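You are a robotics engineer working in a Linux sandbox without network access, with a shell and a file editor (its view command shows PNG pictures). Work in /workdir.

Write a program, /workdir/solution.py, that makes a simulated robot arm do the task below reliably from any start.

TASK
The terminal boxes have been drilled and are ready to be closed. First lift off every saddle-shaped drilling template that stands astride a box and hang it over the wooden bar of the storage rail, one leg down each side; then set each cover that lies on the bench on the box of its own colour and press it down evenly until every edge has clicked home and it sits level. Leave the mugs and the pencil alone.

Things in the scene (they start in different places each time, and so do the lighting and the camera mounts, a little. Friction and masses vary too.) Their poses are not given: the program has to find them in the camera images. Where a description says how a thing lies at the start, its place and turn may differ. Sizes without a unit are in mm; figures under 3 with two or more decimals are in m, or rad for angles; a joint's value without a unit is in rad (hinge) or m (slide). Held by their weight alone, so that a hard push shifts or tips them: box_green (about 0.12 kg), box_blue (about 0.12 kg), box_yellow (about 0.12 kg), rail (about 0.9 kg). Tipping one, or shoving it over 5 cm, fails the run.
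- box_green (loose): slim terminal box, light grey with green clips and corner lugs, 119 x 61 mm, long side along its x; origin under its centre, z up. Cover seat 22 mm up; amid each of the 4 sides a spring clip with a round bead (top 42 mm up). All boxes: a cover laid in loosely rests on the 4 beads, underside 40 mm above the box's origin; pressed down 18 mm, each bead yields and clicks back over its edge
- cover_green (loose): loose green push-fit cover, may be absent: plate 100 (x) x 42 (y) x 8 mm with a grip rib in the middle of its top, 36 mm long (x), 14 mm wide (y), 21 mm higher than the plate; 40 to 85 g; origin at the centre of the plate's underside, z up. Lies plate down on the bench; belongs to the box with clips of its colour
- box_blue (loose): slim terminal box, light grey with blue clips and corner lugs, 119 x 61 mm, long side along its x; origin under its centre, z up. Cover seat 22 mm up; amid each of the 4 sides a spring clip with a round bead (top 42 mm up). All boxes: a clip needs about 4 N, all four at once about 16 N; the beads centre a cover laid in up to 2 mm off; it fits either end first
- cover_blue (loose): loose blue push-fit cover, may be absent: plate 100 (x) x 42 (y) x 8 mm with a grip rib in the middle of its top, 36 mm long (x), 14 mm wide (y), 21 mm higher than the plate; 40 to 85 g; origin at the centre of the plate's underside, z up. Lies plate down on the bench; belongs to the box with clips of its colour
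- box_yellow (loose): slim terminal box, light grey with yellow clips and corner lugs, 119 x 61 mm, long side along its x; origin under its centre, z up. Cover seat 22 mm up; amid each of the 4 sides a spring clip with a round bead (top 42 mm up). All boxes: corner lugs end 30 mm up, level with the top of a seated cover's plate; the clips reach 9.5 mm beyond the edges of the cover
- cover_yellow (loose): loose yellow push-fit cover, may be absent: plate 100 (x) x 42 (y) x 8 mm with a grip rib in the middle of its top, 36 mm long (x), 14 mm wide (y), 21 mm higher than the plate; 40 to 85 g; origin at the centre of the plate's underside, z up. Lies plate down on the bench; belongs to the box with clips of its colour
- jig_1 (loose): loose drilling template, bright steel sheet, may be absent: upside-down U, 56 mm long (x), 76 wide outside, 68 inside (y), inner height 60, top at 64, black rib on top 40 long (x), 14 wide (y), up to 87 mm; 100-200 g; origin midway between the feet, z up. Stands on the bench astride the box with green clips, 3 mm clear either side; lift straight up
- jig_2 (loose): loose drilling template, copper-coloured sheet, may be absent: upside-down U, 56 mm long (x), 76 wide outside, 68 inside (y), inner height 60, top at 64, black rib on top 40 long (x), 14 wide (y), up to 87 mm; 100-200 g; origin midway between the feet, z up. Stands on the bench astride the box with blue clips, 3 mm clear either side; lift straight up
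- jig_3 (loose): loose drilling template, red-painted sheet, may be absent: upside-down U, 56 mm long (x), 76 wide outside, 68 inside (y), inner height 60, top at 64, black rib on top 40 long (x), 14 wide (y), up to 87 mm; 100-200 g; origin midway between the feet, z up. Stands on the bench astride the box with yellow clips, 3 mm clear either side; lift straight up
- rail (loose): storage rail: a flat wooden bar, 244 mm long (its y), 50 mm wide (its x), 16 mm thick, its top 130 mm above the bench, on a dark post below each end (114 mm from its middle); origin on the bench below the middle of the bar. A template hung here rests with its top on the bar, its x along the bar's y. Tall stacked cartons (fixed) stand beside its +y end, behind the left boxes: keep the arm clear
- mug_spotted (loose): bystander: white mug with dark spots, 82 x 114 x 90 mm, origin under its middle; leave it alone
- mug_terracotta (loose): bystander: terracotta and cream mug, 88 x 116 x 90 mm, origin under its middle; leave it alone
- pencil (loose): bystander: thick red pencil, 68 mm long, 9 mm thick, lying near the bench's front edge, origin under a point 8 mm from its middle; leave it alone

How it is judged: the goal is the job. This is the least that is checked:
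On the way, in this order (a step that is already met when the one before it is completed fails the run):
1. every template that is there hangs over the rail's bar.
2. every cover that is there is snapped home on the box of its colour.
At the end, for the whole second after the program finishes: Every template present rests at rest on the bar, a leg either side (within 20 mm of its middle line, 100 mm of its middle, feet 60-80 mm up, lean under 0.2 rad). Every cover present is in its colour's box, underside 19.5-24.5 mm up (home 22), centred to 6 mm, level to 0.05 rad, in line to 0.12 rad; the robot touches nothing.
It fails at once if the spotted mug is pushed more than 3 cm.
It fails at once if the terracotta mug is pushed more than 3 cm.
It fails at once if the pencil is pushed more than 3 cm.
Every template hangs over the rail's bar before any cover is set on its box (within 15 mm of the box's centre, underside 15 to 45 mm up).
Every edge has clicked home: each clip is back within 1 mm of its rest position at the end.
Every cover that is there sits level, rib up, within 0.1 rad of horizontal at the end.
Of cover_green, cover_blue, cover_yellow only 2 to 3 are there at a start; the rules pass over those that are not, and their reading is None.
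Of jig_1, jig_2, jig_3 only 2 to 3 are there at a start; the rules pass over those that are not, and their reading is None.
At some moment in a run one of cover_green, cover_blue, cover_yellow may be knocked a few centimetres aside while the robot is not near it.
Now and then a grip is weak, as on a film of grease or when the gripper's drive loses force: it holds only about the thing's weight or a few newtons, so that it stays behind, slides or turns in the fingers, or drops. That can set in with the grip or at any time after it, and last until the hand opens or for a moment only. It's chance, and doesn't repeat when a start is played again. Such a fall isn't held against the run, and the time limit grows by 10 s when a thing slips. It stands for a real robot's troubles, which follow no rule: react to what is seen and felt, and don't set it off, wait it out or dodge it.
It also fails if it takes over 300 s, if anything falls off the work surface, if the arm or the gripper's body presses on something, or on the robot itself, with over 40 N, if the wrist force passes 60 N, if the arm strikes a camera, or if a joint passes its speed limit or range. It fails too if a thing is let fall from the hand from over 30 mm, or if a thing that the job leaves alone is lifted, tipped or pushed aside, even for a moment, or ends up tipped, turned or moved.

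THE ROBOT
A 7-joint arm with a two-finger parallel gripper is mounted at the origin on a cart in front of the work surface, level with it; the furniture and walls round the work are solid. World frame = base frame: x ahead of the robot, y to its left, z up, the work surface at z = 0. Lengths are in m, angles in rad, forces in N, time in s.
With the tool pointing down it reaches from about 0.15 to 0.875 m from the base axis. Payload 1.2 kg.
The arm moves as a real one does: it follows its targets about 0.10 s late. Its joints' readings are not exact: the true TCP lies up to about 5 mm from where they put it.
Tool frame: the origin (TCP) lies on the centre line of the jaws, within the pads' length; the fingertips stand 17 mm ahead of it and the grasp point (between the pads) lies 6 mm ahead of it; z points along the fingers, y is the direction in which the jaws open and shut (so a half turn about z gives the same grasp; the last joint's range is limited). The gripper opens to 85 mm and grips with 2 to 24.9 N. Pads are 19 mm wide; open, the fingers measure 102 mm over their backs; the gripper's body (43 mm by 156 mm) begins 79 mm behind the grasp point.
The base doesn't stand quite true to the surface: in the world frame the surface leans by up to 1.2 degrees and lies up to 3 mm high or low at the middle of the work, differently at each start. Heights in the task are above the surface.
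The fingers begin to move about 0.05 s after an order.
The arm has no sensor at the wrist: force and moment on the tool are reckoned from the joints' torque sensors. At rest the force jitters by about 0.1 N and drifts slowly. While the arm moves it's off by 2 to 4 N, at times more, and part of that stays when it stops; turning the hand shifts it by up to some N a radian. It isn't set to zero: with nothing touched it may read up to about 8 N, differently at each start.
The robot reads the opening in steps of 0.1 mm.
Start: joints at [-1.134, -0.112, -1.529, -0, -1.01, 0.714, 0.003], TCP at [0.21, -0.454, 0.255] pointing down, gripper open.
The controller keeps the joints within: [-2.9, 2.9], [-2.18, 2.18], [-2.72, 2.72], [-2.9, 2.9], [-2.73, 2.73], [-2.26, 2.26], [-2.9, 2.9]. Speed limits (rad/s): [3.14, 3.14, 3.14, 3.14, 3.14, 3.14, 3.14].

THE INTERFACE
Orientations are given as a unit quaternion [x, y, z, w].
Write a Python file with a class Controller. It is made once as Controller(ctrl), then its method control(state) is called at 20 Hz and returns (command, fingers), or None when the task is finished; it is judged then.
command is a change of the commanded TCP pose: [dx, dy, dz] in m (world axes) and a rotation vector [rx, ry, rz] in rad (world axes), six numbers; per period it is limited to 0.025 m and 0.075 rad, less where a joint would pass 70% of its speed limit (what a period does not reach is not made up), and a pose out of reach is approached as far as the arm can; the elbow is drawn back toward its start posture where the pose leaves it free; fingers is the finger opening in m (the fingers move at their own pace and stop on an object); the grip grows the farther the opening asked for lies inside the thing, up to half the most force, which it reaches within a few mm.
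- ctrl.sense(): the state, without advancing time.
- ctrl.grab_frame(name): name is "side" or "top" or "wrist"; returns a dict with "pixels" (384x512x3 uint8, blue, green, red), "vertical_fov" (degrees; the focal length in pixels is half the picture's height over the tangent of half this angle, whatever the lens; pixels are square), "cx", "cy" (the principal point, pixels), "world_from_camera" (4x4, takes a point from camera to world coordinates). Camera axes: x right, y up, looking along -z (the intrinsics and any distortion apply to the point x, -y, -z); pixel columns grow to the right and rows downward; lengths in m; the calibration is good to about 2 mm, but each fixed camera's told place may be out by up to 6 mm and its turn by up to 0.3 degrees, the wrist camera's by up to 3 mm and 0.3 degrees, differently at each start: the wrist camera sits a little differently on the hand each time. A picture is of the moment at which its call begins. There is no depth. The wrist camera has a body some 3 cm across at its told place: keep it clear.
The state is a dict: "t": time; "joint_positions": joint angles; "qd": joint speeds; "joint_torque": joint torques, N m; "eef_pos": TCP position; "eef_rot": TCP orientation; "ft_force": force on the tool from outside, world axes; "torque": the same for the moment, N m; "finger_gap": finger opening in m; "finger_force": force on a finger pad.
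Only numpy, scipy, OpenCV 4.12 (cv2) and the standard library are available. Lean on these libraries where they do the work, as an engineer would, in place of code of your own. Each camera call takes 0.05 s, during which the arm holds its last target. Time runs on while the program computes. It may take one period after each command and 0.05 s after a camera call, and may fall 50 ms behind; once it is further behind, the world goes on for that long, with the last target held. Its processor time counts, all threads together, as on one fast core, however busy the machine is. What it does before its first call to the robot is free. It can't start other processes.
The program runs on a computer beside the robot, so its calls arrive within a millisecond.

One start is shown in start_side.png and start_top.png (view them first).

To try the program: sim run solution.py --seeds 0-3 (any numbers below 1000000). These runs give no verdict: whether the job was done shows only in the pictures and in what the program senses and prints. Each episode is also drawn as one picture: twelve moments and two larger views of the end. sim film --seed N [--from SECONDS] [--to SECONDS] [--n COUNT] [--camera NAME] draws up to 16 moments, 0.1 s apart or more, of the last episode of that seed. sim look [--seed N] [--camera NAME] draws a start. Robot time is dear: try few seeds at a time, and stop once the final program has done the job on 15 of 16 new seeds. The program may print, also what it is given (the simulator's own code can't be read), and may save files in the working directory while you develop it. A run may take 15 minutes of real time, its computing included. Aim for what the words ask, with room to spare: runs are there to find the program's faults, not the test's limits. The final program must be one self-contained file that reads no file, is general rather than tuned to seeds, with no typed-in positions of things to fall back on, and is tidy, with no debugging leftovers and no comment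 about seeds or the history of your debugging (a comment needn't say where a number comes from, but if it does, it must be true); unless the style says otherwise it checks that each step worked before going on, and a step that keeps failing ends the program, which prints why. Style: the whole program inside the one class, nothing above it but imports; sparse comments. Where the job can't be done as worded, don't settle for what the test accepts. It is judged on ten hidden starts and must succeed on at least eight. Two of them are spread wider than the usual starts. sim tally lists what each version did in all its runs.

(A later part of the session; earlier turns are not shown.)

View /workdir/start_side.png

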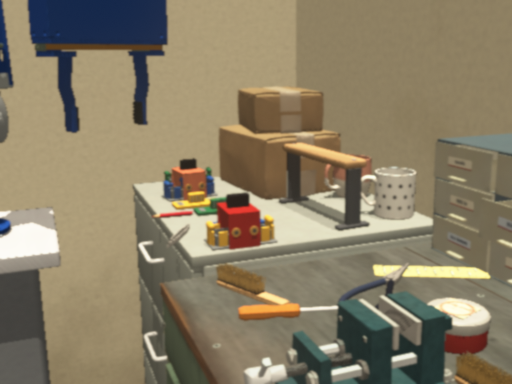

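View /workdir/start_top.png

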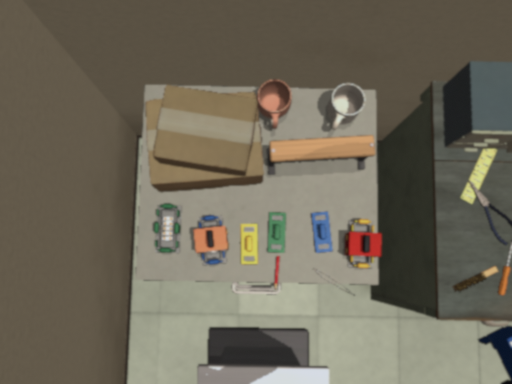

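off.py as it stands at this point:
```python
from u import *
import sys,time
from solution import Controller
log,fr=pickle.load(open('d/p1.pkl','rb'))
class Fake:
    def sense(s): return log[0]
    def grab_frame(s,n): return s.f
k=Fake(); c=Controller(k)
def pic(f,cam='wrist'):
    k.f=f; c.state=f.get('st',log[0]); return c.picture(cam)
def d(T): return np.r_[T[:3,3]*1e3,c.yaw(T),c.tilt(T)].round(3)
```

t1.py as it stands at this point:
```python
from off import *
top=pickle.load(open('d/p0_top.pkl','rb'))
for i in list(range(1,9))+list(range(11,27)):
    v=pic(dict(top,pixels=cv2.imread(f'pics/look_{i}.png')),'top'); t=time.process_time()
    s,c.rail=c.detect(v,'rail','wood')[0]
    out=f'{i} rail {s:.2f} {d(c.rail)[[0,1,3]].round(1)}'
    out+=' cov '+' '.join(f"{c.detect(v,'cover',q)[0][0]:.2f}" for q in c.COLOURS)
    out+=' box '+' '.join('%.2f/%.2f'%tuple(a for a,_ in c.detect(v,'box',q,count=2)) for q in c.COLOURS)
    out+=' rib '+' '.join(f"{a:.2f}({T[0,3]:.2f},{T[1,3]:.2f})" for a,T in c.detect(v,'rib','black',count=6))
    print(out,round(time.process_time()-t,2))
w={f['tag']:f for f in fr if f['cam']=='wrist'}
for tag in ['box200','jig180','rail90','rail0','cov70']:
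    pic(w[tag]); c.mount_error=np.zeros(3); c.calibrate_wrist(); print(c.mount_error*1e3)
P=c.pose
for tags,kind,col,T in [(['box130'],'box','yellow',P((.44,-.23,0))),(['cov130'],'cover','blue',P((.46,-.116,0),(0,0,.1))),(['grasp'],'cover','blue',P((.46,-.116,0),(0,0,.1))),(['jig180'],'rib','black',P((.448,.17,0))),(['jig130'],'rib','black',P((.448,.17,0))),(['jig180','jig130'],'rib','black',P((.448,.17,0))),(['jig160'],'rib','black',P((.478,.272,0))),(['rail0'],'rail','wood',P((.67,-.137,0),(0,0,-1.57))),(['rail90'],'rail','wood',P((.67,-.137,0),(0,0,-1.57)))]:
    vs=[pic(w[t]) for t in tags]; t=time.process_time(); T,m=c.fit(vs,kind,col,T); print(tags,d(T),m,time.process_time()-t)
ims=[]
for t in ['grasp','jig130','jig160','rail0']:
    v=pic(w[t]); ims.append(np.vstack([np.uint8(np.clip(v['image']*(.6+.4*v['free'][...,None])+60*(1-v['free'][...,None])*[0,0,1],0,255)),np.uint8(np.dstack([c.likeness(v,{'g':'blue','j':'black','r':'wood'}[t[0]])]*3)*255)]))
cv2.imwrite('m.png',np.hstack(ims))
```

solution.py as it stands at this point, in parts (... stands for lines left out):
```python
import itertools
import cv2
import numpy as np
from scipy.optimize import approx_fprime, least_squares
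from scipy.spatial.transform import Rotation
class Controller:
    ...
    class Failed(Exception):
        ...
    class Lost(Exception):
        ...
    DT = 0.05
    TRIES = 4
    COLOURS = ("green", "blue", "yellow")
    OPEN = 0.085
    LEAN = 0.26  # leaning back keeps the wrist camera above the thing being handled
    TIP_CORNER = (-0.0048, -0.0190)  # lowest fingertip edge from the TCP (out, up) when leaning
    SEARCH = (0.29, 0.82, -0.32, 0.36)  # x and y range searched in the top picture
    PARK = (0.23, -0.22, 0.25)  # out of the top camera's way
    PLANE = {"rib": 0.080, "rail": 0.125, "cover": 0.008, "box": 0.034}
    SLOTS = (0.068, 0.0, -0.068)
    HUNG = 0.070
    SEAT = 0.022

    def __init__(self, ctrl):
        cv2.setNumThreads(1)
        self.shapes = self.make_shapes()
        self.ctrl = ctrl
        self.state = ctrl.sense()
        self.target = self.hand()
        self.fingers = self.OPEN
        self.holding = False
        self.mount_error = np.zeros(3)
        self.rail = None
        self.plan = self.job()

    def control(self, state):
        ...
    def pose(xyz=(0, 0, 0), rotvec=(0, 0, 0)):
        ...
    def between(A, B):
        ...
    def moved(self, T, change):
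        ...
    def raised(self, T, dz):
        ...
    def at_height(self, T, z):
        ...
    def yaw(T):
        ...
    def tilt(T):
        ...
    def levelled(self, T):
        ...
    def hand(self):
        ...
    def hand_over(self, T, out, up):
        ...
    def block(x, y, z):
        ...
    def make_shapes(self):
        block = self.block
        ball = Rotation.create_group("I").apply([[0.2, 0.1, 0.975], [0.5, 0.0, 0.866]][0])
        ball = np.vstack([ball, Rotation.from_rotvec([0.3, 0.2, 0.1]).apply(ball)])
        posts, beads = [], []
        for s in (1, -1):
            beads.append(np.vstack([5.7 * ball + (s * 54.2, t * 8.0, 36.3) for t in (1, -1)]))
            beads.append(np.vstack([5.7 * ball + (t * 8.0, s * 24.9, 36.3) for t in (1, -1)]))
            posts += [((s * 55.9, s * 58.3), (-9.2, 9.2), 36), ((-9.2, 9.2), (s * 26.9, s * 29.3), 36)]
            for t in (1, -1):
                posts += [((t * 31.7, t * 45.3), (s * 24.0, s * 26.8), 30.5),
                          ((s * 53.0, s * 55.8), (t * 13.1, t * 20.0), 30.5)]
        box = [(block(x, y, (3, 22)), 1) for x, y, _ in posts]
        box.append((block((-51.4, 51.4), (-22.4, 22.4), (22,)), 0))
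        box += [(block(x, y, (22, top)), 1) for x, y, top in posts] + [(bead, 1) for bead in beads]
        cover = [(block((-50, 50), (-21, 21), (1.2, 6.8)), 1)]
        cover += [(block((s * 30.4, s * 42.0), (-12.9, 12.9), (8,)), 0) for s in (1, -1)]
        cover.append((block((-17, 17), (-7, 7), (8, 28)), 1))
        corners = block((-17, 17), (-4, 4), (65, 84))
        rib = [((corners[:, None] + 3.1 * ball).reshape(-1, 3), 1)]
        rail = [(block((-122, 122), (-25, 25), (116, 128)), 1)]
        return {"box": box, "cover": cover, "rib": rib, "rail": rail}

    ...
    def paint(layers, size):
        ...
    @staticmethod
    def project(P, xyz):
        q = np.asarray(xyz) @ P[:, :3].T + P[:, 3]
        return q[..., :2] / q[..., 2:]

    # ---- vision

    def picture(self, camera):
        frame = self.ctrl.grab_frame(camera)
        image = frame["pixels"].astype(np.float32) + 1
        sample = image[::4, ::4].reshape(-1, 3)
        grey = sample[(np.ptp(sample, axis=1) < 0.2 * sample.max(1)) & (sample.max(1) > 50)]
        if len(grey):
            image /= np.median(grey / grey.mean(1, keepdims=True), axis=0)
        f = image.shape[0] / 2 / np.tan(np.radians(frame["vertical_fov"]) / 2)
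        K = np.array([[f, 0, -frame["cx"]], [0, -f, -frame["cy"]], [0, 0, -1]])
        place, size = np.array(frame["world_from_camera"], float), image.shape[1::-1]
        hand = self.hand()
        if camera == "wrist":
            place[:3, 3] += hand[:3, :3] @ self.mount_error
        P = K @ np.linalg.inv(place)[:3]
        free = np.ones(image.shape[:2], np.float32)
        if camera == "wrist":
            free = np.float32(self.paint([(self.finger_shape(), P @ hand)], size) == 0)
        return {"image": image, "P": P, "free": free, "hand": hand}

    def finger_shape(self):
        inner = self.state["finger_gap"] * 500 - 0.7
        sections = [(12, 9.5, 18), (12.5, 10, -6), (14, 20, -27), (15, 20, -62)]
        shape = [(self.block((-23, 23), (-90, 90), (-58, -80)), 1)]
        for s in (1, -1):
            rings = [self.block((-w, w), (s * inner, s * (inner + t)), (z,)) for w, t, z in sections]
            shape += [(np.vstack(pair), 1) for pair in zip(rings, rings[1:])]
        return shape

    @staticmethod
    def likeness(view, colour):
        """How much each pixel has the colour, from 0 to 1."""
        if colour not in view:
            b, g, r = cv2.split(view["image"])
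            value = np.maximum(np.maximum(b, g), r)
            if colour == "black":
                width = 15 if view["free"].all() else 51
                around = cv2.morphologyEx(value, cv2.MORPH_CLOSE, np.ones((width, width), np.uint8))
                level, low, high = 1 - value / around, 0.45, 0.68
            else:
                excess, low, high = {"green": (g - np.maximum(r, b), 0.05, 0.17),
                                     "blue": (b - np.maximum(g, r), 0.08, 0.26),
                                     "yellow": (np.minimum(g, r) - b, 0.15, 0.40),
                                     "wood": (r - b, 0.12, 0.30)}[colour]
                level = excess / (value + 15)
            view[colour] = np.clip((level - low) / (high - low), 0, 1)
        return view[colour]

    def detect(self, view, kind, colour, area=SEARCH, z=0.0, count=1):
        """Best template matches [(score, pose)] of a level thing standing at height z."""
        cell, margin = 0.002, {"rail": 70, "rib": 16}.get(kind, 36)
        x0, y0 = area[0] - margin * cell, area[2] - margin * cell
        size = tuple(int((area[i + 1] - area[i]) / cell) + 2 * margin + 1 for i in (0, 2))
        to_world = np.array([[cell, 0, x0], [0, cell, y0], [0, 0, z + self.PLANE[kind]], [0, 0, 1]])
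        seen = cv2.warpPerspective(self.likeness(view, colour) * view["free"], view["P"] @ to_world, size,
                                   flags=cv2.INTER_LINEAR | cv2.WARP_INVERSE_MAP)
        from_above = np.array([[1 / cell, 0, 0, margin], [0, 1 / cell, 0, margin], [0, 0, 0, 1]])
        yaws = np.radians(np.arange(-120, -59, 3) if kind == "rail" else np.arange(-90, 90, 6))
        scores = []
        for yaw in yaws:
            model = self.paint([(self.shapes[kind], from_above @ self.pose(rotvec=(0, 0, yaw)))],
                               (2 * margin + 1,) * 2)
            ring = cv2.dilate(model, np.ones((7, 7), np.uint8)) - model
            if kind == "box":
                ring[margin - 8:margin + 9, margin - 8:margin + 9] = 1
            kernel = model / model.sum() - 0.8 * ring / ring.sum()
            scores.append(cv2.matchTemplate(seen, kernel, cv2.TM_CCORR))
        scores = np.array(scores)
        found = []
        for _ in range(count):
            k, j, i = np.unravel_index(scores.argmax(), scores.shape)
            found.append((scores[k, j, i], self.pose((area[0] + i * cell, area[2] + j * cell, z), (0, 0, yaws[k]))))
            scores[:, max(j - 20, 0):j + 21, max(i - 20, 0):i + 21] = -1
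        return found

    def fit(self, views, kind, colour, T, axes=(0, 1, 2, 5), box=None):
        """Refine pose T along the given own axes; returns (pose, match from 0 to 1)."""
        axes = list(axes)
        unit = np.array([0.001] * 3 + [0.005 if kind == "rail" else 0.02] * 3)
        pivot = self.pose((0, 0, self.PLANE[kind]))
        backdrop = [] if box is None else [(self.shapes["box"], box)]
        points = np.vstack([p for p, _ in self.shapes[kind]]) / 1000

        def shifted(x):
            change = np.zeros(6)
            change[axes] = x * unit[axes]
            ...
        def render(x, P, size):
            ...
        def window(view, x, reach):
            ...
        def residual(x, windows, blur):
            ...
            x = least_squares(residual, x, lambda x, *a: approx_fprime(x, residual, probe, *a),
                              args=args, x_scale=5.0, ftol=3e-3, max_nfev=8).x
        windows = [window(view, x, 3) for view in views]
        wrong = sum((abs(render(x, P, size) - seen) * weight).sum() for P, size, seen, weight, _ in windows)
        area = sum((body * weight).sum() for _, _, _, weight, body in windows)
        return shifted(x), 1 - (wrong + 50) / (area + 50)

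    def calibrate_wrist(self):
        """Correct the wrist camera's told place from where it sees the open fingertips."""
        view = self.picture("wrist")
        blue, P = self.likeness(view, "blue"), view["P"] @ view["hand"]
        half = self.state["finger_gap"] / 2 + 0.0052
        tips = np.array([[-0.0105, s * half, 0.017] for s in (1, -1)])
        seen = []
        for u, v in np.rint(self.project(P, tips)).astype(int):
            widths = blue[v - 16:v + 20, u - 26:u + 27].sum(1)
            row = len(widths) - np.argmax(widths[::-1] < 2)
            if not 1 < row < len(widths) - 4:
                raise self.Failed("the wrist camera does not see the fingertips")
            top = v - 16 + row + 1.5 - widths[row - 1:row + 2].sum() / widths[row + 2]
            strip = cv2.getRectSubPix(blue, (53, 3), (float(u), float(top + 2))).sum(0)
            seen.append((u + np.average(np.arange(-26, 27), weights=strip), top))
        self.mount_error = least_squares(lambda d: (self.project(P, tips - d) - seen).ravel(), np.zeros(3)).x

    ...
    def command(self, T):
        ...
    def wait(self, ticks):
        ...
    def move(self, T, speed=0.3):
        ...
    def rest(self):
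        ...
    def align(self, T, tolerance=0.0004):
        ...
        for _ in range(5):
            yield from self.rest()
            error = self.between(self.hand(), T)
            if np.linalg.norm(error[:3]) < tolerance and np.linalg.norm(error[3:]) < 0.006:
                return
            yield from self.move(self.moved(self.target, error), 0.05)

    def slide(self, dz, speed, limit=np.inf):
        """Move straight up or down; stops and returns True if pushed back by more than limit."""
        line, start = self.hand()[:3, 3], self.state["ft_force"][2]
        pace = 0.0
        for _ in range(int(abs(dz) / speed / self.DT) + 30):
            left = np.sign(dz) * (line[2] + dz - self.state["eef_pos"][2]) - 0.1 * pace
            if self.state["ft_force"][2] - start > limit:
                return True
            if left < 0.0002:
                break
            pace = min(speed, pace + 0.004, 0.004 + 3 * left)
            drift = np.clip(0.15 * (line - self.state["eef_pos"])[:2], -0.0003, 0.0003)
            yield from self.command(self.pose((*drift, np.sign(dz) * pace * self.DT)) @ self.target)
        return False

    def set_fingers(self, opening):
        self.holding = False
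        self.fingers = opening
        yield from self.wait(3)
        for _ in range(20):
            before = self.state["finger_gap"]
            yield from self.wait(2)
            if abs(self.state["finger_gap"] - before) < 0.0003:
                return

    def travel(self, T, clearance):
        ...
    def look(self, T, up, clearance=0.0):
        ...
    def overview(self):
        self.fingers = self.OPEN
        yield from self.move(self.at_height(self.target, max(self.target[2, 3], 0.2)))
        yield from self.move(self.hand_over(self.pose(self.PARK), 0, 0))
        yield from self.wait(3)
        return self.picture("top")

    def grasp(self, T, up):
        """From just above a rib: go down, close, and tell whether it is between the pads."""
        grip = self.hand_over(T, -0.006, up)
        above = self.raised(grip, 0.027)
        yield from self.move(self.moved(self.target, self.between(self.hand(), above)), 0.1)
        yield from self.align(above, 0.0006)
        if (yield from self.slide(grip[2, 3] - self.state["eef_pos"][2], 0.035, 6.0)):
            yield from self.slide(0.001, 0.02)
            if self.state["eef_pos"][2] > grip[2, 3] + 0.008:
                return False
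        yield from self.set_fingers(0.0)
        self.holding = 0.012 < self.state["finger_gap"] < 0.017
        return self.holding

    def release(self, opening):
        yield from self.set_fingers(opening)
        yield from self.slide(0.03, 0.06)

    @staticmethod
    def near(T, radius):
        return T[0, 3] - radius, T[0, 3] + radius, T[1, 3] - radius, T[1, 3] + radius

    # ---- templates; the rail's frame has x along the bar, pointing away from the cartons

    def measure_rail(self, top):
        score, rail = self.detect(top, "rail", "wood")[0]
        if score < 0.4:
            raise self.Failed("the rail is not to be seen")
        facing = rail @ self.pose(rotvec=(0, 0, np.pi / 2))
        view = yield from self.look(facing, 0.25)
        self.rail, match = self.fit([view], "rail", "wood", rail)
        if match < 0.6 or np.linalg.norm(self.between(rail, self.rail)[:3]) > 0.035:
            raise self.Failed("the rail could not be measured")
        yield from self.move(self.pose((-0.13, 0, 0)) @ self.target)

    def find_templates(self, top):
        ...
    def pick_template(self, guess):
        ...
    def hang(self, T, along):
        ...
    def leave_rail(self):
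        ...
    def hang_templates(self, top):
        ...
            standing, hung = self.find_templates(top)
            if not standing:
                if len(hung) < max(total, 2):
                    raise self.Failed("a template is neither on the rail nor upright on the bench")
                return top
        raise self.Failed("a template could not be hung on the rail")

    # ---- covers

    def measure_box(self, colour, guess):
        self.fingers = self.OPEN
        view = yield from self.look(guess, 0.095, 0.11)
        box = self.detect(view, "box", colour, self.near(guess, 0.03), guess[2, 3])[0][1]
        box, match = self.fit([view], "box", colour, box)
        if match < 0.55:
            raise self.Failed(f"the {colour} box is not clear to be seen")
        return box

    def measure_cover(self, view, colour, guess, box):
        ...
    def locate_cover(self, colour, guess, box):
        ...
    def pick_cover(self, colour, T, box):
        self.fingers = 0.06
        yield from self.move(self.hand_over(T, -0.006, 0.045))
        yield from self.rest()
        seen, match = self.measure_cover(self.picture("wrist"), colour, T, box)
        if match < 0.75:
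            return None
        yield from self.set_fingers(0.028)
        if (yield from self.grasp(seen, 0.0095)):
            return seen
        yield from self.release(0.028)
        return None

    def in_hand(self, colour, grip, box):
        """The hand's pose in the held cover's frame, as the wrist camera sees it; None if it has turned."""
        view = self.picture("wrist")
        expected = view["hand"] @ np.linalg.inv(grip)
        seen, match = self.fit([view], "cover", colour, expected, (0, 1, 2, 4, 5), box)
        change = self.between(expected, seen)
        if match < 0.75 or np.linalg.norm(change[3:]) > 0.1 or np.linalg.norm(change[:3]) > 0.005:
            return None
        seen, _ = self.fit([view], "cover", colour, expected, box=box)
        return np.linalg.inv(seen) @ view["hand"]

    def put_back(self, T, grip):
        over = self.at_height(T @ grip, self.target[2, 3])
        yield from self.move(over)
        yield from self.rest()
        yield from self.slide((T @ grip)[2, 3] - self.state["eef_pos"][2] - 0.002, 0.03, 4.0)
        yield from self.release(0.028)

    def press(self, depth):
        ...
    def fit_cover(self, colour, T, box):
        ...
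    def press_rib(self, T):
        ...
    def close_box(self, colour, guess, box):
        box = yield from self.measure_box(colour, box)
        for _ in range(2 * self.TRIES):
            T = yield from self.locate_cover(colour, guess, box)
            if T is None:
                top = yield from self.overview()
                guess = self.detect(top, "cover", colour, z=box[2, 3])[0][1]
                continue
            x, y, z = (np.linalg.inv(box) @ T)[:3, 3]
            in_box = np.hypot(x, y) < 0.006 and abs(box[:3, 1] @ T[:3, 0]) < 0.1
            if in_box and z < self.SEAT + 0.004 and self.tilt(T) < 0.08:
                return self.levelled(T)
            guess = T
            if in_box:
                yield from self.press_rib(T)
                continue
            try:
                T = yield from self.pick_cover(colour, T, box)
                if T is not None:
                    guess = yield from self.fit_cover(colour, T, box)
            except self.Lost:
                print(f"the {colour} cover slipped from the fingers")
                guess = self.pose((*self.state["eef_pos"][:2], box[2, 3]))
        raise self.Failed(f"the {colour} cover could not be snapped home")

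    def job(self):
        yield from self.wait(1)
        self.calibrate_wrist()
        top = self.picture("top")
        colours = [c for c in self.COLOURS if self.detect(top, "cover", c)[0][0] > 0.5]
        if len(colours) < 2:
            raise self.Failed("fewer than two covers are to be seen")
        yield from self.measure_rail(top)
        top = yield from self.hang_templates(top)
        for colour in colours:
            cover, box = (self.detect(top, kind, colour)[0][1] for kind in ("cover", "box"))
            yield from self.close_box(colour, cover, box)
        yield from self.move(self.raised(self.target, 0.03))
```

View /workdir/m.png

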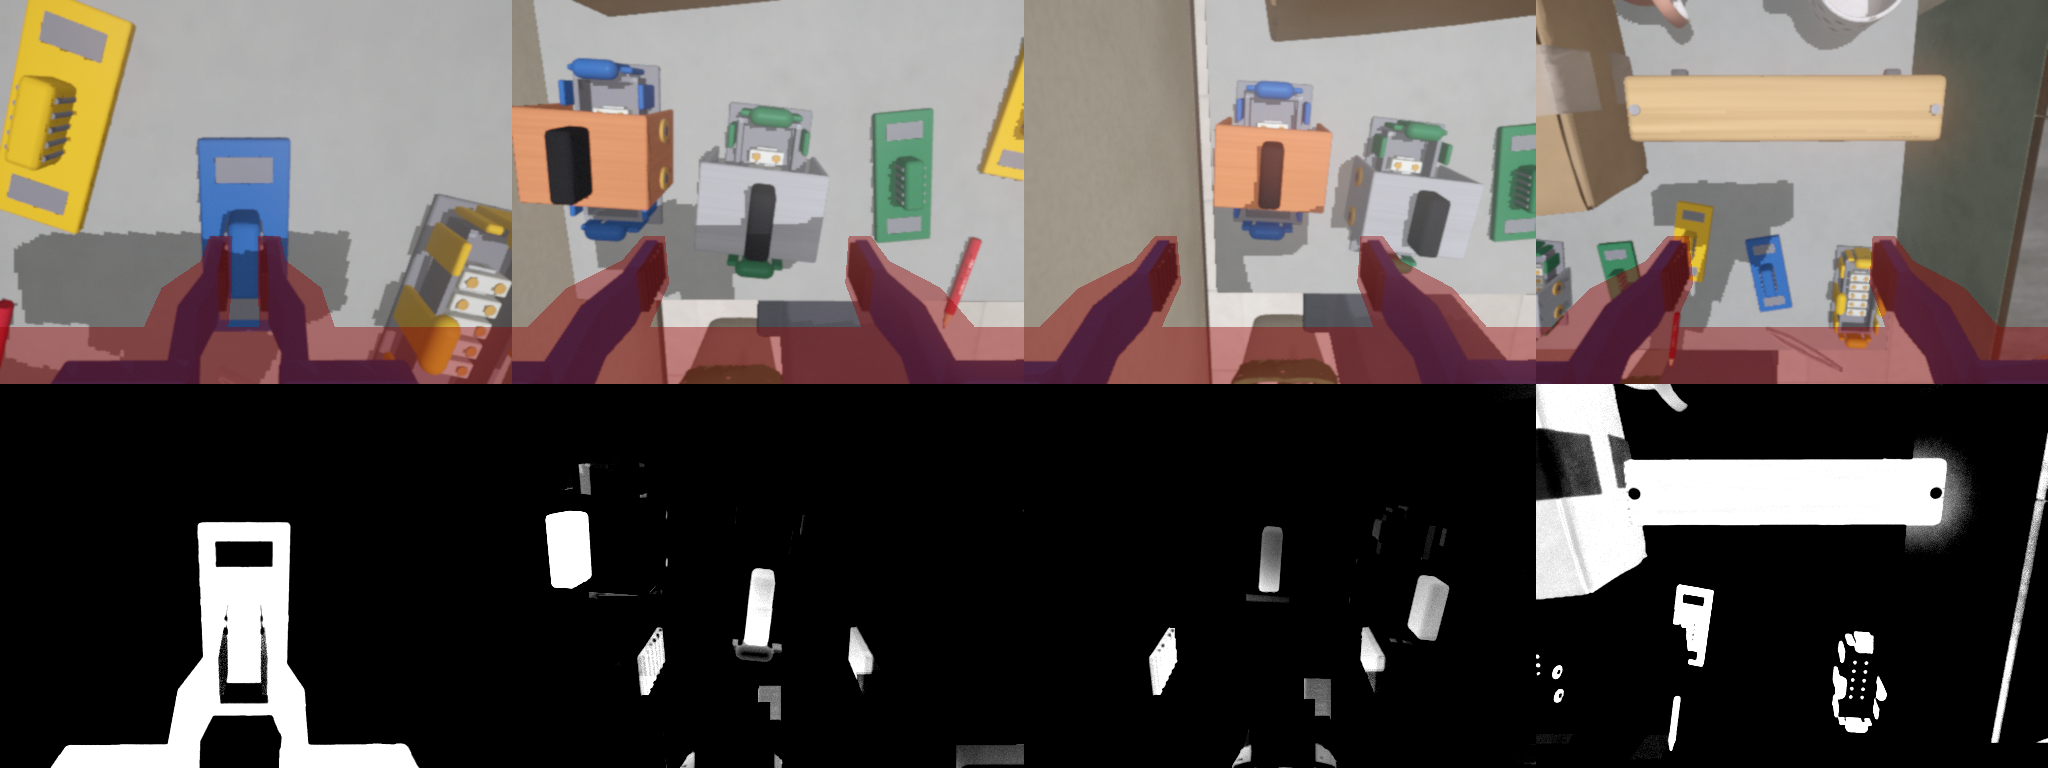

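```bash
cd /workdir; cat > t2.py <<'E'
from off import *
top=pickle.load(open('d/p0_top.pkl','rb'))
rows=[]
for i in (3,6,17,26,22,2,13):
    v=pic(dict(top,pixels=cv2.imread(f'pics/look_{i}.png')),'top'); im=v['image'][70:290,115:400]
    b,g,r=cv2.split(im); V=im.max(2)
    ar=cv2.morphologyEx(V,cv2.MORPH_CLOSE,np.ones((11,11),np.uint8))
    op=cv2.erode(ar,np.ones((1,1)))
    L=[(g-r-np.maximum(b-g,0)*3)/(V+15)/.4,(np.minimum(g,r)-b)/(V+15)/.7,(r-b)/(V+15)/.6,1-V/ar]
    rows.append(np.hstack([np.uint8(np.clip(im,0,255))]+[cv2.applyColorMap(np.uint8(np.clip(l,0,1)*255),cv2.COLORMAP_TURBO) for l in L]))
cv2.imwrite('m.png',cv2.resize(np.vstack(rows),None,fx=1.3,fy=1.3))
E
python3 t2.py
```

View /workdir/m.png

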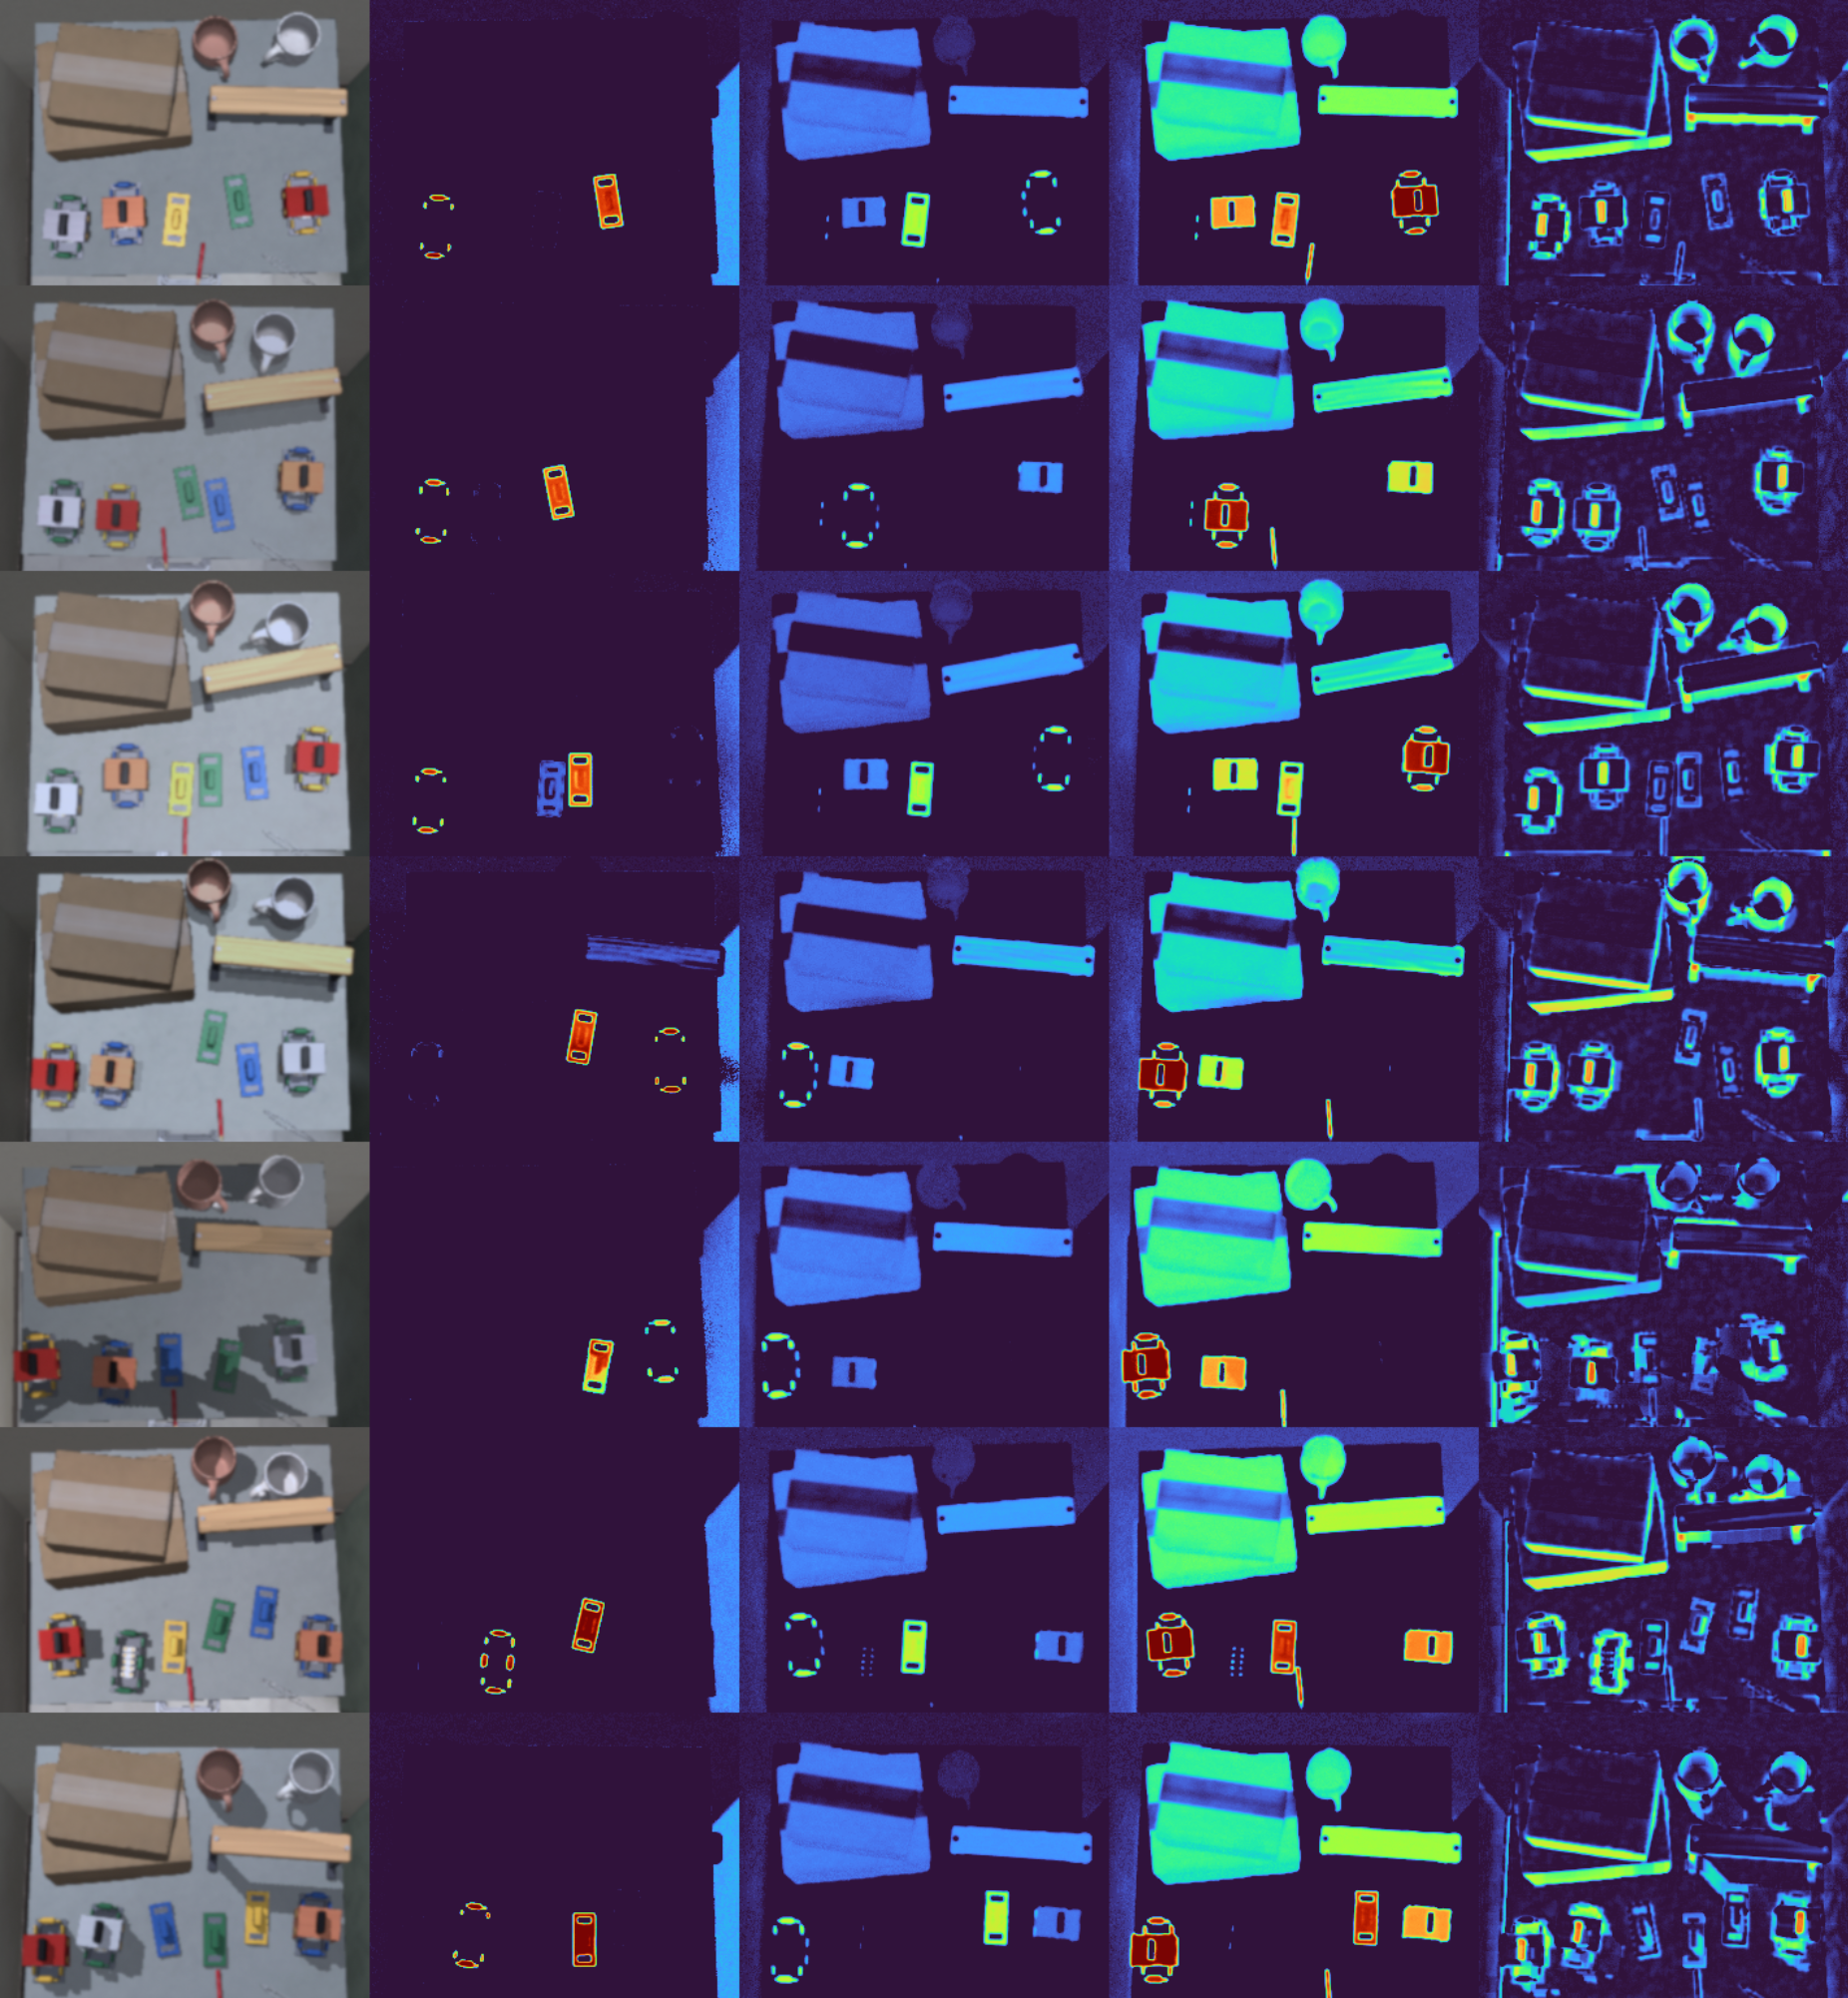

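```bash
cd /workdir; cat > ed.py <<'E'
import re
s=open('solution.py').read()
def rep(a,b):
    global s
    assert s.count(a)==1,(a,s.count(a)); s=s.replace(a,b)
def seg(a,b,new):
    global s
    i=s.index(a); j=s.index(b,i) if b else len(s); s=s[:i]+new+s[j:]
def save(): open('solution.py','w').write(s)
E
cat > e1.py <<'E'
from ed import *
rep("SLOTS = (0.068, 0.0, -0.068)","SLOTS = (-0.069, 0.0, 0.069)")
rep("        self.rail = None\n","        self.rail = None\n        self.hung = []\n")
rep('.apply([[0.2, 0.1, 0.975], [0.5, 0.0, 0.866]][0])','.apply([0.2, 0.1, 0.975])')
seg("    def picture(","    def fit(",'''    def picture(self, camera):
        frame = self.ctrl.grab_frame(camera)
        image = frame["pixels"].astype(np.float32) + 1
        size = image.shape[1::-1]
        f = size[1] / 2 / np.tan(np.radians(frame["vertical_fov"]) / 2)
        K = np.array([[f, 0, -frame["cx"]], [0, -f, -frame["cy"]], [0, 0, -1]])
        place, hand = np.array(frame["world_from_camera"], float), self.hand()
        wrist = camera == "wrist"
        if wrist:
            place[:3, 3] += hand[:3, :3] @ self.mount_error
        P = K @ np.linalg.inv(place)[:3]
        free = self.paint([(self.finger_shape(), P @ hand)] if wrist else [], size) == 0
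        bench = self.block(np.multiply(self.SEARCH[:2], 1000), np.multiply(self.SEARCH[2:], 1000), (0,))
        sample = image[free & (self.paint([([(bench, 1)], P)], size) > 0)][::13]
        grey = sample[(np.ptp(sample, axis=1) < 0.2 * sample.max(1)) & (sample.max(1) > 50)]
        if len(grey) > 50:
            image /= np.median(grey / grey.mean(1, keepdims=True), axis=0)
        return {"image": image, "P": P, "free": np.float32(free), "hand": hand}

    def finger_shape(self):
        inner = self.state["finger_gap"] * 500 - 0.7
        sections = [(12, 9.5, 18), (12, 10, -6), (12.5, 14, -27), (13, 14, -70)]
        shape = [(self.block((-20, 20), (-90, 90), (-66, -80)), 1)]
        for s in (1, -1):
            rings = [self.block((-w, w), (s * inner, s * (inner + t)), (z,)) for w, t, z in sections]
            shape += [(np.vstack(pair), 1) for pair in zip(rings, rings[1:])]
        return shape

    @staticmethod
    def likeness(view, colour):
        """How much each pixel has the colour, from 0 to 1, judged against its surroundings."""
        if colour not in view:
            b, g, r = cv2.split(view["image"])
            value = np.maximum(np.maximum(b, g), r)
            if colour == "black":
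                smooth = cv2.blur(value, (3, 3))
                around = cv2.morphologyEx(smooth, cv2.MORPH_CLOSE, np.ones((51, 51), np.uint8))
                level, faintest, low = 1 - value / around, 0.5, 0.5
            else:
                excess, faintest = {"green": (g - r - 2 * np.maximum(b - g, 0), 0.25),
                                    "blue": (b - np.maximum(g, r), 0.22),
                                    "yellow": (np.minimum(g, r) - b - np.maximum(0.8 * r - g, 0), 0.42),
                                    "wood": (r - b, 0.28)}[colour]
                level, low = excess / (value + 15), 0.2
            peak = cv2.dilate(cv2.blur(level, (3, 3)), np.ones((15, 15), np.uint8))
            view[colour] = np.clip((level / np.maximum(peak, faintest) - low) / (0.8 - low), 0, 1)
        return view[colour]

    def detect(self, view, kind, colour, area=SEARCH, z=0.0, count=1):
        """Best template matches [(score, pose)] of a level thing standing at height z."""
        cell, margin = 0.002, {"rail": 70, "rib": 16}.get(kind, 38)
        x0, y0 = area[0] - margin * cell, area[2] - margin * cell
        size = tuple(int((area[i + 1] - area[i]) / cell) + 2 * margin + 1 for i in (0, 2))
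        to_world = np.array([[cell, 0, x0], [0, cell, y0], [0, 0, z + self.PLANE[kind]], [0, 0, 1]])
        seen = cv2.warpPerspective(self.likeness(view, colour) * view["free"], view["P"] @ to_world, size,
                                   flags=cv2.INTER_LINEAR | cv2.WARP_INVERSE_MAP)
        from_above = np.array([[1 / cell, 0, 0, margin], [0, 1 / cell, 0, margin], [0, 0, 0, 1]])
        degrees = {"rail": range(-120, -59, 3), "rib": range(-120, 60, 5)}.get(kind, range(-90, 90, 5))
        yaws = np.radians(degrees)
        shape = self.shapes[kind]
        if kind == "box":  # only the ends, which a template leaves in view
            shape = [part for part in shape if abs(part[0][:, 0].mean()) > 25]
        scores = []
        for yaw in yaws:
            P = from_above @ self.pose(rotvec=(0, 0, yaw))
            model = self.paint([(shape, P)], (2 * margin + 1,) * 2)
            ring = cv2.dilate(model, np.ones((9, 9), np.uint8)) - model
            if kind == "box":
                ring = np.maximum(ring, self.paint([([(self.block((-45, 45), (-15, 15), (0,)), 1)], P)], model.shape))
            scores.append(cv2.matchTemplate(seen, model / model.sum() - ring / ring.sum(), cv2.TM_CCORR))
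        scores = np.array(scores)
        found = []
        for _ in range(count):
            k, j, i = np.unravel_index(scores.argmax(), scores.shape)
            T = self.pose((area[0] + i * cell, area[2] + j * cell, z), (0, 0, yaws[k]))
            found.append((scores[k, j, i], T))
            scores[:, max(j - 20, 0):j + 21, max(i - 20, 0):i + 21] = -1
        return found

''')
seg("    def fit(","    def calibrate_wrist",'''    def fit(self, view, kind, colour, T, axes=(0, 1, 2, 5), box=None):
        """Refine pose T along the given own axes; returns (pose, match from 0 to 1)."""
        axes, shape = list(axes), self.shapes[kind]
        unit = np.array([0.001] * 3 + [0.005 if kind == "rail" else 0.02] * 3)
        pivot = self.pose((0, 0, self.PLANE[kind]))
        points = np.vstack([p for p, _ in shape]) / 1000

        def shifted(x):
            change = np.zeros(6)
            change[axes] = x * unit[axes]
            return T @ pivot @ self.pose(change[:3], change[3:]) @ np.linalg.inv(pivot)

        def window(x, reach):
            uv = self.project(view["P"] @ shifted(x), points)
            limit = np.array(view["free"].shape[::-1])
            low = np.clip(uv.min(0) - reach - 2, 0, limit - 8).astype(int)
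            high = np.clip(uv.max(0) + reach + 2, low + 8, limit).astype(int)
            crop, size = np.s_[low[1]:high[1], low[0]:high[0]], tuple(int(n) for n in high - low)
            P = np.array([[1, 0, -low[0]], [0, 1, -low[1]], [0, 0, 1]]) @ view["P"]
            body = self.paint([(shape, P @ shifted(x))], size)
            weight = np.ceil(cv2.dilate(body, np.ones((2 * reach + 1,) * 2, np.uint8))) * view["free"][crop]
            backdrop = [] if box is None else [(self.shapes["box"], P @ box)]
            seen = self.likeness(view, colour)[crop]
            return (lambda x: (self.paint(backdrop + [(shape, P @ shifted(x))], size) - seen) * weight,
                    (body * weight).sum())

        def residual(x, difference, blur):
            step = int(blur + 1)
            return np.r_[cv2.GaussianBlur(difference(x), (0, 0), blur)[::step, ::step].ravel(), 0.02 * x]

        x = np.zeros(len(axes))
        for blur, reach, probe in ((3.5, 12, 0.8), (1.2, 5, 0.25)):
            x = least_squares(residual, x, lambda x, *args: approx_fprime(x, residual, probe, *args),
                              args=(window(x, reach)[0], blur), x_scale=5.0, ftol=3e-3, max_nfev=8).x
        difference, area = window(x, 3)
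        return shifted(x), 1 - (abs(difference(x)).sum() + 20) / (area + 20)

''')
s=open('solution.py').read() if False else None
import ed
ed.s=ed.s.replace("self.fit([view],","self.fit(view,")
seg("    def slide(","    def set_fingers",'''    def slide(self, dz, speed, feel=False):
        """Move straight up or down; with feel, stop on touching something and return True."""
        line, forces = self.hand()[:3, 3], [self.state["ft_force"][2]] * 4
        sag, pace = self.target[2, 3] - line[2], 0.0
        for tick in range(int(abs(dz) / speed / self.DT) + 30):
            forces.append(self.state["ft_force"][2])
            if feel and (forces[-1] - forces[0] > 10 or (tick > 8 and forces[-1] - min(forces[-5:]) > 3.5)):
                yield from self.command(self.at_height(self.target, self.state["eef_pos"][2] + sag))
                return True
            left = np.sign(dz) * (line[2] + dz - self.state["eef_pos"][2]) - 0.1 * pace
            if left < 0.0002:
                break
            pace = min(speed, pace + 0.004, 0.004 + 3 * left)
            drift = np.clip(0.15 * (line - self.state["eef_pos"])[:2], -0.0003, 0.0003)
            yield from self.command(self.pose((*drift, np.sign(dz) * pace * self.DT)) @ self.target)
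        return False

''')
seg("    def grasp(","    def release",'''    def grasp(self, T, plate, doubt):
        """Feel down to the plate beside a rib and close on the rib; returns the pose felt, or None."""
        grip = self.hand_over(T, -0.006, plate)
        above = self.raised(grip, 0.026 + doubt)
        yield from self.move(self.moved(self.target, self.between(self.hand(), above)), 0.15)
        yield from self.align(above, 0.0006)
        touched = yield from self.slide(-0.029 - 2 * doubt, 0.03, feel=True)
        offset = self.state["eef_pos"][2] - grip[2, 3]
        if touched and offset < doubt + 0.004:
            yield from self.command(self.raised(self.target, 0.0007))
            yield from self.set_fingers(0.0)
            self.holding = 0.012 < self.state["finger_gap"] < 0.017
        if self.holding:
            return self.raised(T, offset)
        yield from self.release(0.028)
        return None

''')
seg("    def measure_rail","    # ---- covers",'''    def measure_rail(self, guess):
        view = yield from self.look(guess @ self.pose(rotvec=(0, 0, np.pi / 2)), 0.25)
        rail, match = self.fit(view, "rail", "wood", guess)
        if match < 0.6 or np.linalg.norm(self.between(guess, rail)[:2]) > 0.03:
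            raise self.Failed("the rail could not be measured")
        self.rail = self.at_height(rail, np.clip(rail[2, 3], -0.005, 0.005))
        yield from self.leave_rail()

    def across_rail(self):
        return (np.linalg.inv(self.rail) @ self.target)[1, 3]

    def leave_rail(self):
        if self.across_rail() > -0.13:
            yield from self.move(self.at_height(self.target, max(self.target[2, 3], 0.21)))
            yield from self.move(self.pose(-(0.15 + self.across_rail()) * self.rail[:3, 1]) @ self.target)

    def survey_rail(self):
        """Places along the bar of the templates that hang on it."""
        self.fingers = self.OPEN
        view = yield from self.look(self.rail, 0.25, 0.21)
        places = []
        for _, T in self.detect(view, "rib", "black", self.near(self.rail, 0.1), self.rail[2, 3] + self.HUNG, 8):
            x, y = (np.linalg.inv(self.rail) @ T)[:2, 3]
            if abs(x) < 0.095 and abs(y) < 0.014 and abs(T[:3, 0] @ self.rail[:3, 1]) < 0.4:
                if self.fit(view, "rib", "black", T, (0, 1, 5))[1] > 0.5:
                    places.append(x)
        return places

    def locate_template(self, guess, radius):
        self.fingers = self.OPEN
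        for _ in range(3):
            view = yield from self.look(guess, 0.145, 0.16)
            matches = self.detect(view, "rib", "black", self.near(guess, radius), count=3 if radius > 0.04 else 1)
            T, match = max((self.fit(view, "rib", "black", T, (0, 1, 5)) for _, T in matches), key=lambda m: m[1])
            if match < 0.55:
                return None
            if np.linalg.norm(self.between(guess, T)[:2]) < 0.007:
                break
            guess, radius = T, 0.02
        return T

    def hang(self, T):
        """Carry the gripped template from T to a free place on the bar and let go of it there."""
        free = [x for x in self.SLOTS if all(abs(x - other) > 0.06 for other in self.hung)]
        if not free:
            raise self.Failed("no room is left on the rail")
        grip = np.linalg.inv(T) @ self.hand()
        slot = self.rail @ self.pose((free[0], 0, self.HUNG))
        yield from self.slide(0.048, 0.04)
        yield from self.move(self.raised(self.target, 0.022))
        yield from self.move(self.at_height(slot, T[2, 3] + 0.07) @ self.pose((0, -0.15, 0)) @ grip)
        yield from self.move(slot @ self.pose((0, -0.095, 0.085)) @ grip)
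        over = self.raised(slot, 0.085) @ grip
        yield from self.move(over)
        yield from self.align(over, 0.002)
        if not (yield from self.slide(-0.06, 0.06, feel=True)):
            yield from self.slide(-0.045, 0.025, feel=True)
        yield from self.release(0.034)

    def clear_box(self, box):
        """Take the template off this box, if one stands on it."""
        guess, radius, handled = box, 0.025, False
        for _ in range(self.TRIES):
            T = yield from self.locate_template(guess, radius)
            if T is None:
                if handled:
                    raise self.Failed("a template is neither on the rail nor upright on the bench")
                return
            guess, handled = T, True
            self.fingers = 0.034
            try:
                T = yield from self.grasp(T, 0.064, 0.016)
                if T is None:
                    continue
                yield from self.hang(T)
            except self.Lost:
                print("a template slipped from the fingers")
            guess, radius = self.pose((*self.state["eef_pos"][:2], 0), (0, 0, self.yaw(-self.target))), 0.08
            if self.across_rail() > -0.09:
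                before, self.hung = len(self.hung), (yield from self.survey_rail())
                yield from self.leave_rail()
                if len(self.hung) > before:
                    return
        raise self.Failed("a template could not be hung on the rail")

''')
seg("        if (yield from self.grasp(seen, 0.0095)):","    def in_hand","        return (yield from self.grasp(seen, 0.008, 0.004))\n\n")
rep("- 0.002, 0.03, 4.0)","- 0.004, 0.03, feel=True)")
seg("    def job(",None,'''    def job(self):
        yield from self.wait(1)
        self.calibrate_wrist()
        top = self.picture("top")
        score, rail = self.detect(top, "rail", "wood")[0]
        if score < 0.4:
            raise self.Failed("the rail is not to be seen")
        covers, boxes = {}, {}
        for colour in self.COLOURS:
            score, boxes[colour] = self.detect(top, "box", colour)[0]
            if score < 0.2:
                raise self.Failed(f"the {colour} box is not to be seen")
            score, T = self.detect(top, "cover", colour)[0]
            if score > 0.45:
                covers[colour] = T
        if len(covers) < 2:
            raise self.Failed("fewer than two covers are to be seen")
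        yield from self.measure_rail(rail)
        for colour in sorted(boxes, key=lambda c: boxes[c][1, 3]):
            yield from self.clear_box(boxes[colour])
        if len(self.hung) < 2:
            raise self.Failed("fewer than two templates were found")
        for colour in sorted(boxes, key=lambda c: boxes[c][1, 3]):
            boxes[colour] = yield from self.measure_box(colour, boxes[colour])
        for colour in sorted(covers, key=lambda c: -boxes[c][1, 3]):
            yield from self.close_box(colour, covers[colour], boxes[colour])
        yield from self.move(self.raised(self.target, 0.03))
''')
rep("        box = yield from self.measure_box(colour, box)\n","")
save()
E
python3 e1.py; cat > t1.py <<'E'
from off import *
top=pickle.load(open('d/p0_top.pkl','rb'))
for i in list(range(1,9))+list(range(11,27)):
    v=pic(dict(top,pixels=cv2.imread(f'pics/look_{i}.png')),'top'); t=time.process_time()
    (s,c.rail),(s2,_),(s3,_)=c.detect(v,'rail','wood',count=3)
    out=f'{i} rail {s:.2f} {s3:.2f} {d(c.rail)[[0,1,3]].round(1)}'
    out+=' cov '+' '.join(f"{c.detect(v,'cover',q)[0][0]:.2f}" for q in c.COLOURS)
    out+=' box '+' '.join('%.2f/%.2f'%tuple(a for a,_ in c.detect(v,'box',q,count=2)) for q in c.COLOURS)
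    print(out,round(time.process_time()-t,2))
w={f['tag']:f for f in fr if f['cam']=='wrist'}
for tag in ['box200','jig180','rail90','rail0','cov70']:
    pic(w[tag]); c.mount_error=np.zeros(3); c.calibrate_wrist(); print(c.mount_error*1e3)
P=c.pose
for tag,kind,col,T in [('box130','box','yellow',P((.44,-.23,0))),('box130','rib','black',P((.44,-.23,0))),('cov130','cover','blue',P((.46,-.116,0),(0,0,.1))),('grasp','cover','blue',P((.46,-.116,0),(0,0,.1))),('jig180','rib','black',P((.448,.17,0))),('jig130','rib','black',P((.448,.17,0))),('jig160','rib','black',P((.478,.272,0))),('rail0','rail','wood',P((.67,-.137,0),(0,0,-1.57))),('rail90','rail','wood',P((.67,-.137,0),(0,0,-1.57)))]:
    vs=pic(w[tag]); t=time.process_time(); T,m=c.fit(vs,kind,col,T); print(tag,kind,d(T),m,time.process_time()-t)
E
python3 t1.py
```

```text
1 rail 0.84 0.58 [ 672.  -138.    -1.6] cov 0.81 0.83 0.82 box 0.68/0.41 0.72/0.32 0.70/0.32 0.47
2 rail 0.86 0.59 [ 666.  -128.    -1.5] cov 0.79 0.81 0.81 box 0.55/0.29 0.69/0.36 0.65/0.31 0.46
3 rail 0.87 0.57 [ 642.  -148.    -1.6] cov 0.80 0.16 0.80 box 0.56/0.28 0.66/0.32 0.63/0.32 0.42
4 rail 0.86 0.57 [ 614.  -130.    -1.5] cov 0.80 0.81 0.81 box 0.65/0.29 0.76/0.40 0.70/0.41 0.38
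5 rail 0.86 0.61 [ 644.  -136.    -1.7] cov 0.11 0.81 0.80 box 0.54/0.27 0.62/0.34 0.60/0.33 0.45
6 rail 0.86 0.57 [ 638.  -140.    -1.5] cov 0.82 0.81 0.18 box 0.60/0.29 0.67/0.40 0.62/0.31 0.49
7 rail 0.81 0.56 [ 670.  -116.    -1.6] cov 0.13 0.82 0.83 box 0.68/0.29 0.77/0.32 0.74/0.32 0.42
8 rail 0.88 0.61 [ 610.  -128.    -1.7] cov 0.11 0.80 0.82 box 0.58/0.28 0.67/0.33 0.67/0.32 0.47
11 rail 0.88 0.58 [ 612.  -158.    -1.5] cov 0.80 0.81 0.16 box 0.55/0.28 0.64/0.32 0.70/0.36 0.49
12 rail 0.88 0.57 [ 608.  -122.    -1.6] cov 0.80 0.80 0.79 box 0.54/0.29 0.63/0.32 0.60/0.33 0.39
13 rail 0.86 0.55 [ 588.  -152.    -1.7] cov 0.80 0.82 0.82 box 0.64/0.30 0.73/0.33 0.72/0.35 0.5
14 rail 0.83 0.57 [ 652.  -114.    -1.6] cov 0.79 0.82 0.81 box 0.55/0.29 0.62/0.32 0.64/0.32 0.48
15 rail 0.85 0.60 [ 610.  -144.    -1.4] cov 0.82 0.81 0.82 box 0.63/0.29 0.75/0.38 0.69/0.41 0.41
16 rail 0.86 0.58 [ 642.  -136.    -1.7] cov 0.81 0.83 0.79 box 0.70/0.31 0.75/0.33 0.76/0.32 0.51
17 rail 0.84 0.56 [ 648.  -136.    -1.4] cov 0.81 0.82 0.82 box 0.61/0.28 0.71/0.32 0.73/0.38 0.45
18 rail 0.82 0.55 [ 672.  -138.    -1.7] cov 0.78 0.80 0.81 box 0.56/0.29 0.62/0.32 0.67/0.31 0.42
19 rail 0.82 0.55 [ 610.  -152.    -1.6] cov 0.82 0.81 0.82 box 0.65/0.29 0.74/0.32 0.70/0.36 0.45
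20 rail 0.87 0.58 [ 632.  -150.    -1.8] cov 0.12 0.79 0.80 box 0.57/0.28 0.63/0.32 0.59/0.34 0.49
21 rail 0.90 0.59 [ 596.  -136.    -1.6] cov 0.13 0.80 0.80 box 0.57/0.28 0.63/0.31 0.57/0.32 0.43
22 rail 0.85 0.57 [ 648.  -122.    -1.6] cov 0.73 0.80 0.17 box 0.51/0.37 0.69/0.41 0.70/0.35 0.5
23 rail 0.85 0.57 [ 632.  -128.    -1.5] cov 0.79 0.82 0.14 box 0.55/0.28 0.65/0.31 0.66/0.33 0.43
24 rail 0.89 0.61 [ 614.  -142.    -1.8] cov 0.79 0.79 0.20 box 0.56/0.48 0.61/0.39 0.61/0.31 0.45
25 rail 0.84 0.56 [ 658.  -126.    -1.4] cov 0.78 0.80 0.19 box 0.55/0.28 0.65/0.33 0.63/0.32 0.39
26 rail 0.85 0.59 [ 646.  -158.    -1.7] cov 0.81 0.82 0.26 box 0.64/0.28 0.67/0.32 0.69/0.33 0.49
[-4.6332  0.5898 -7.3939]
[-1.3169 -2.4229  2.5762]
[-1.541  -2.3959  2.4721]
[-1.3484 -2.4767  2.8853]
[-1.3355 -2.423   2.5324]
box130 box [ 444.808 -230.248   -4.365   -0.059    0.   ] 0.92220074 0.05589381300000085
box130 rib [ 419.376 -221.469  -48.833    0.545    0.   ] 0.38656902 0.028541651999999473
cov130 cover [ 466.346 -120.238   -2.707    0.164    0.   ] 0.96772766 0.03012632299999929
grasp cover [ 466.084 -116.737   -1.426    0.172    0.   ] 0.9640219 0.05055674900000007
jig180 rib [458.01  169.109  46.925  -0.134   0.   ] 0.67024624 0.029631222999999096
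jig130 rib [454.615 168.29   22.15   -0.112   0.   ] 0.7596673 0.021159667000000937
jig160 rib [484.915 271.156  32.465  -0.074   0.   ] 0.7014046 0.022102177000000722
rail0 rail [ 681.294 -135.101   23.936   -1.561    0.   ] 0.85059345 0.05808859499999919
rail90 rail [ 676.457 -120.571   -0.318   -1.564    0.   ] 0.939955 0.05245657999999942
```

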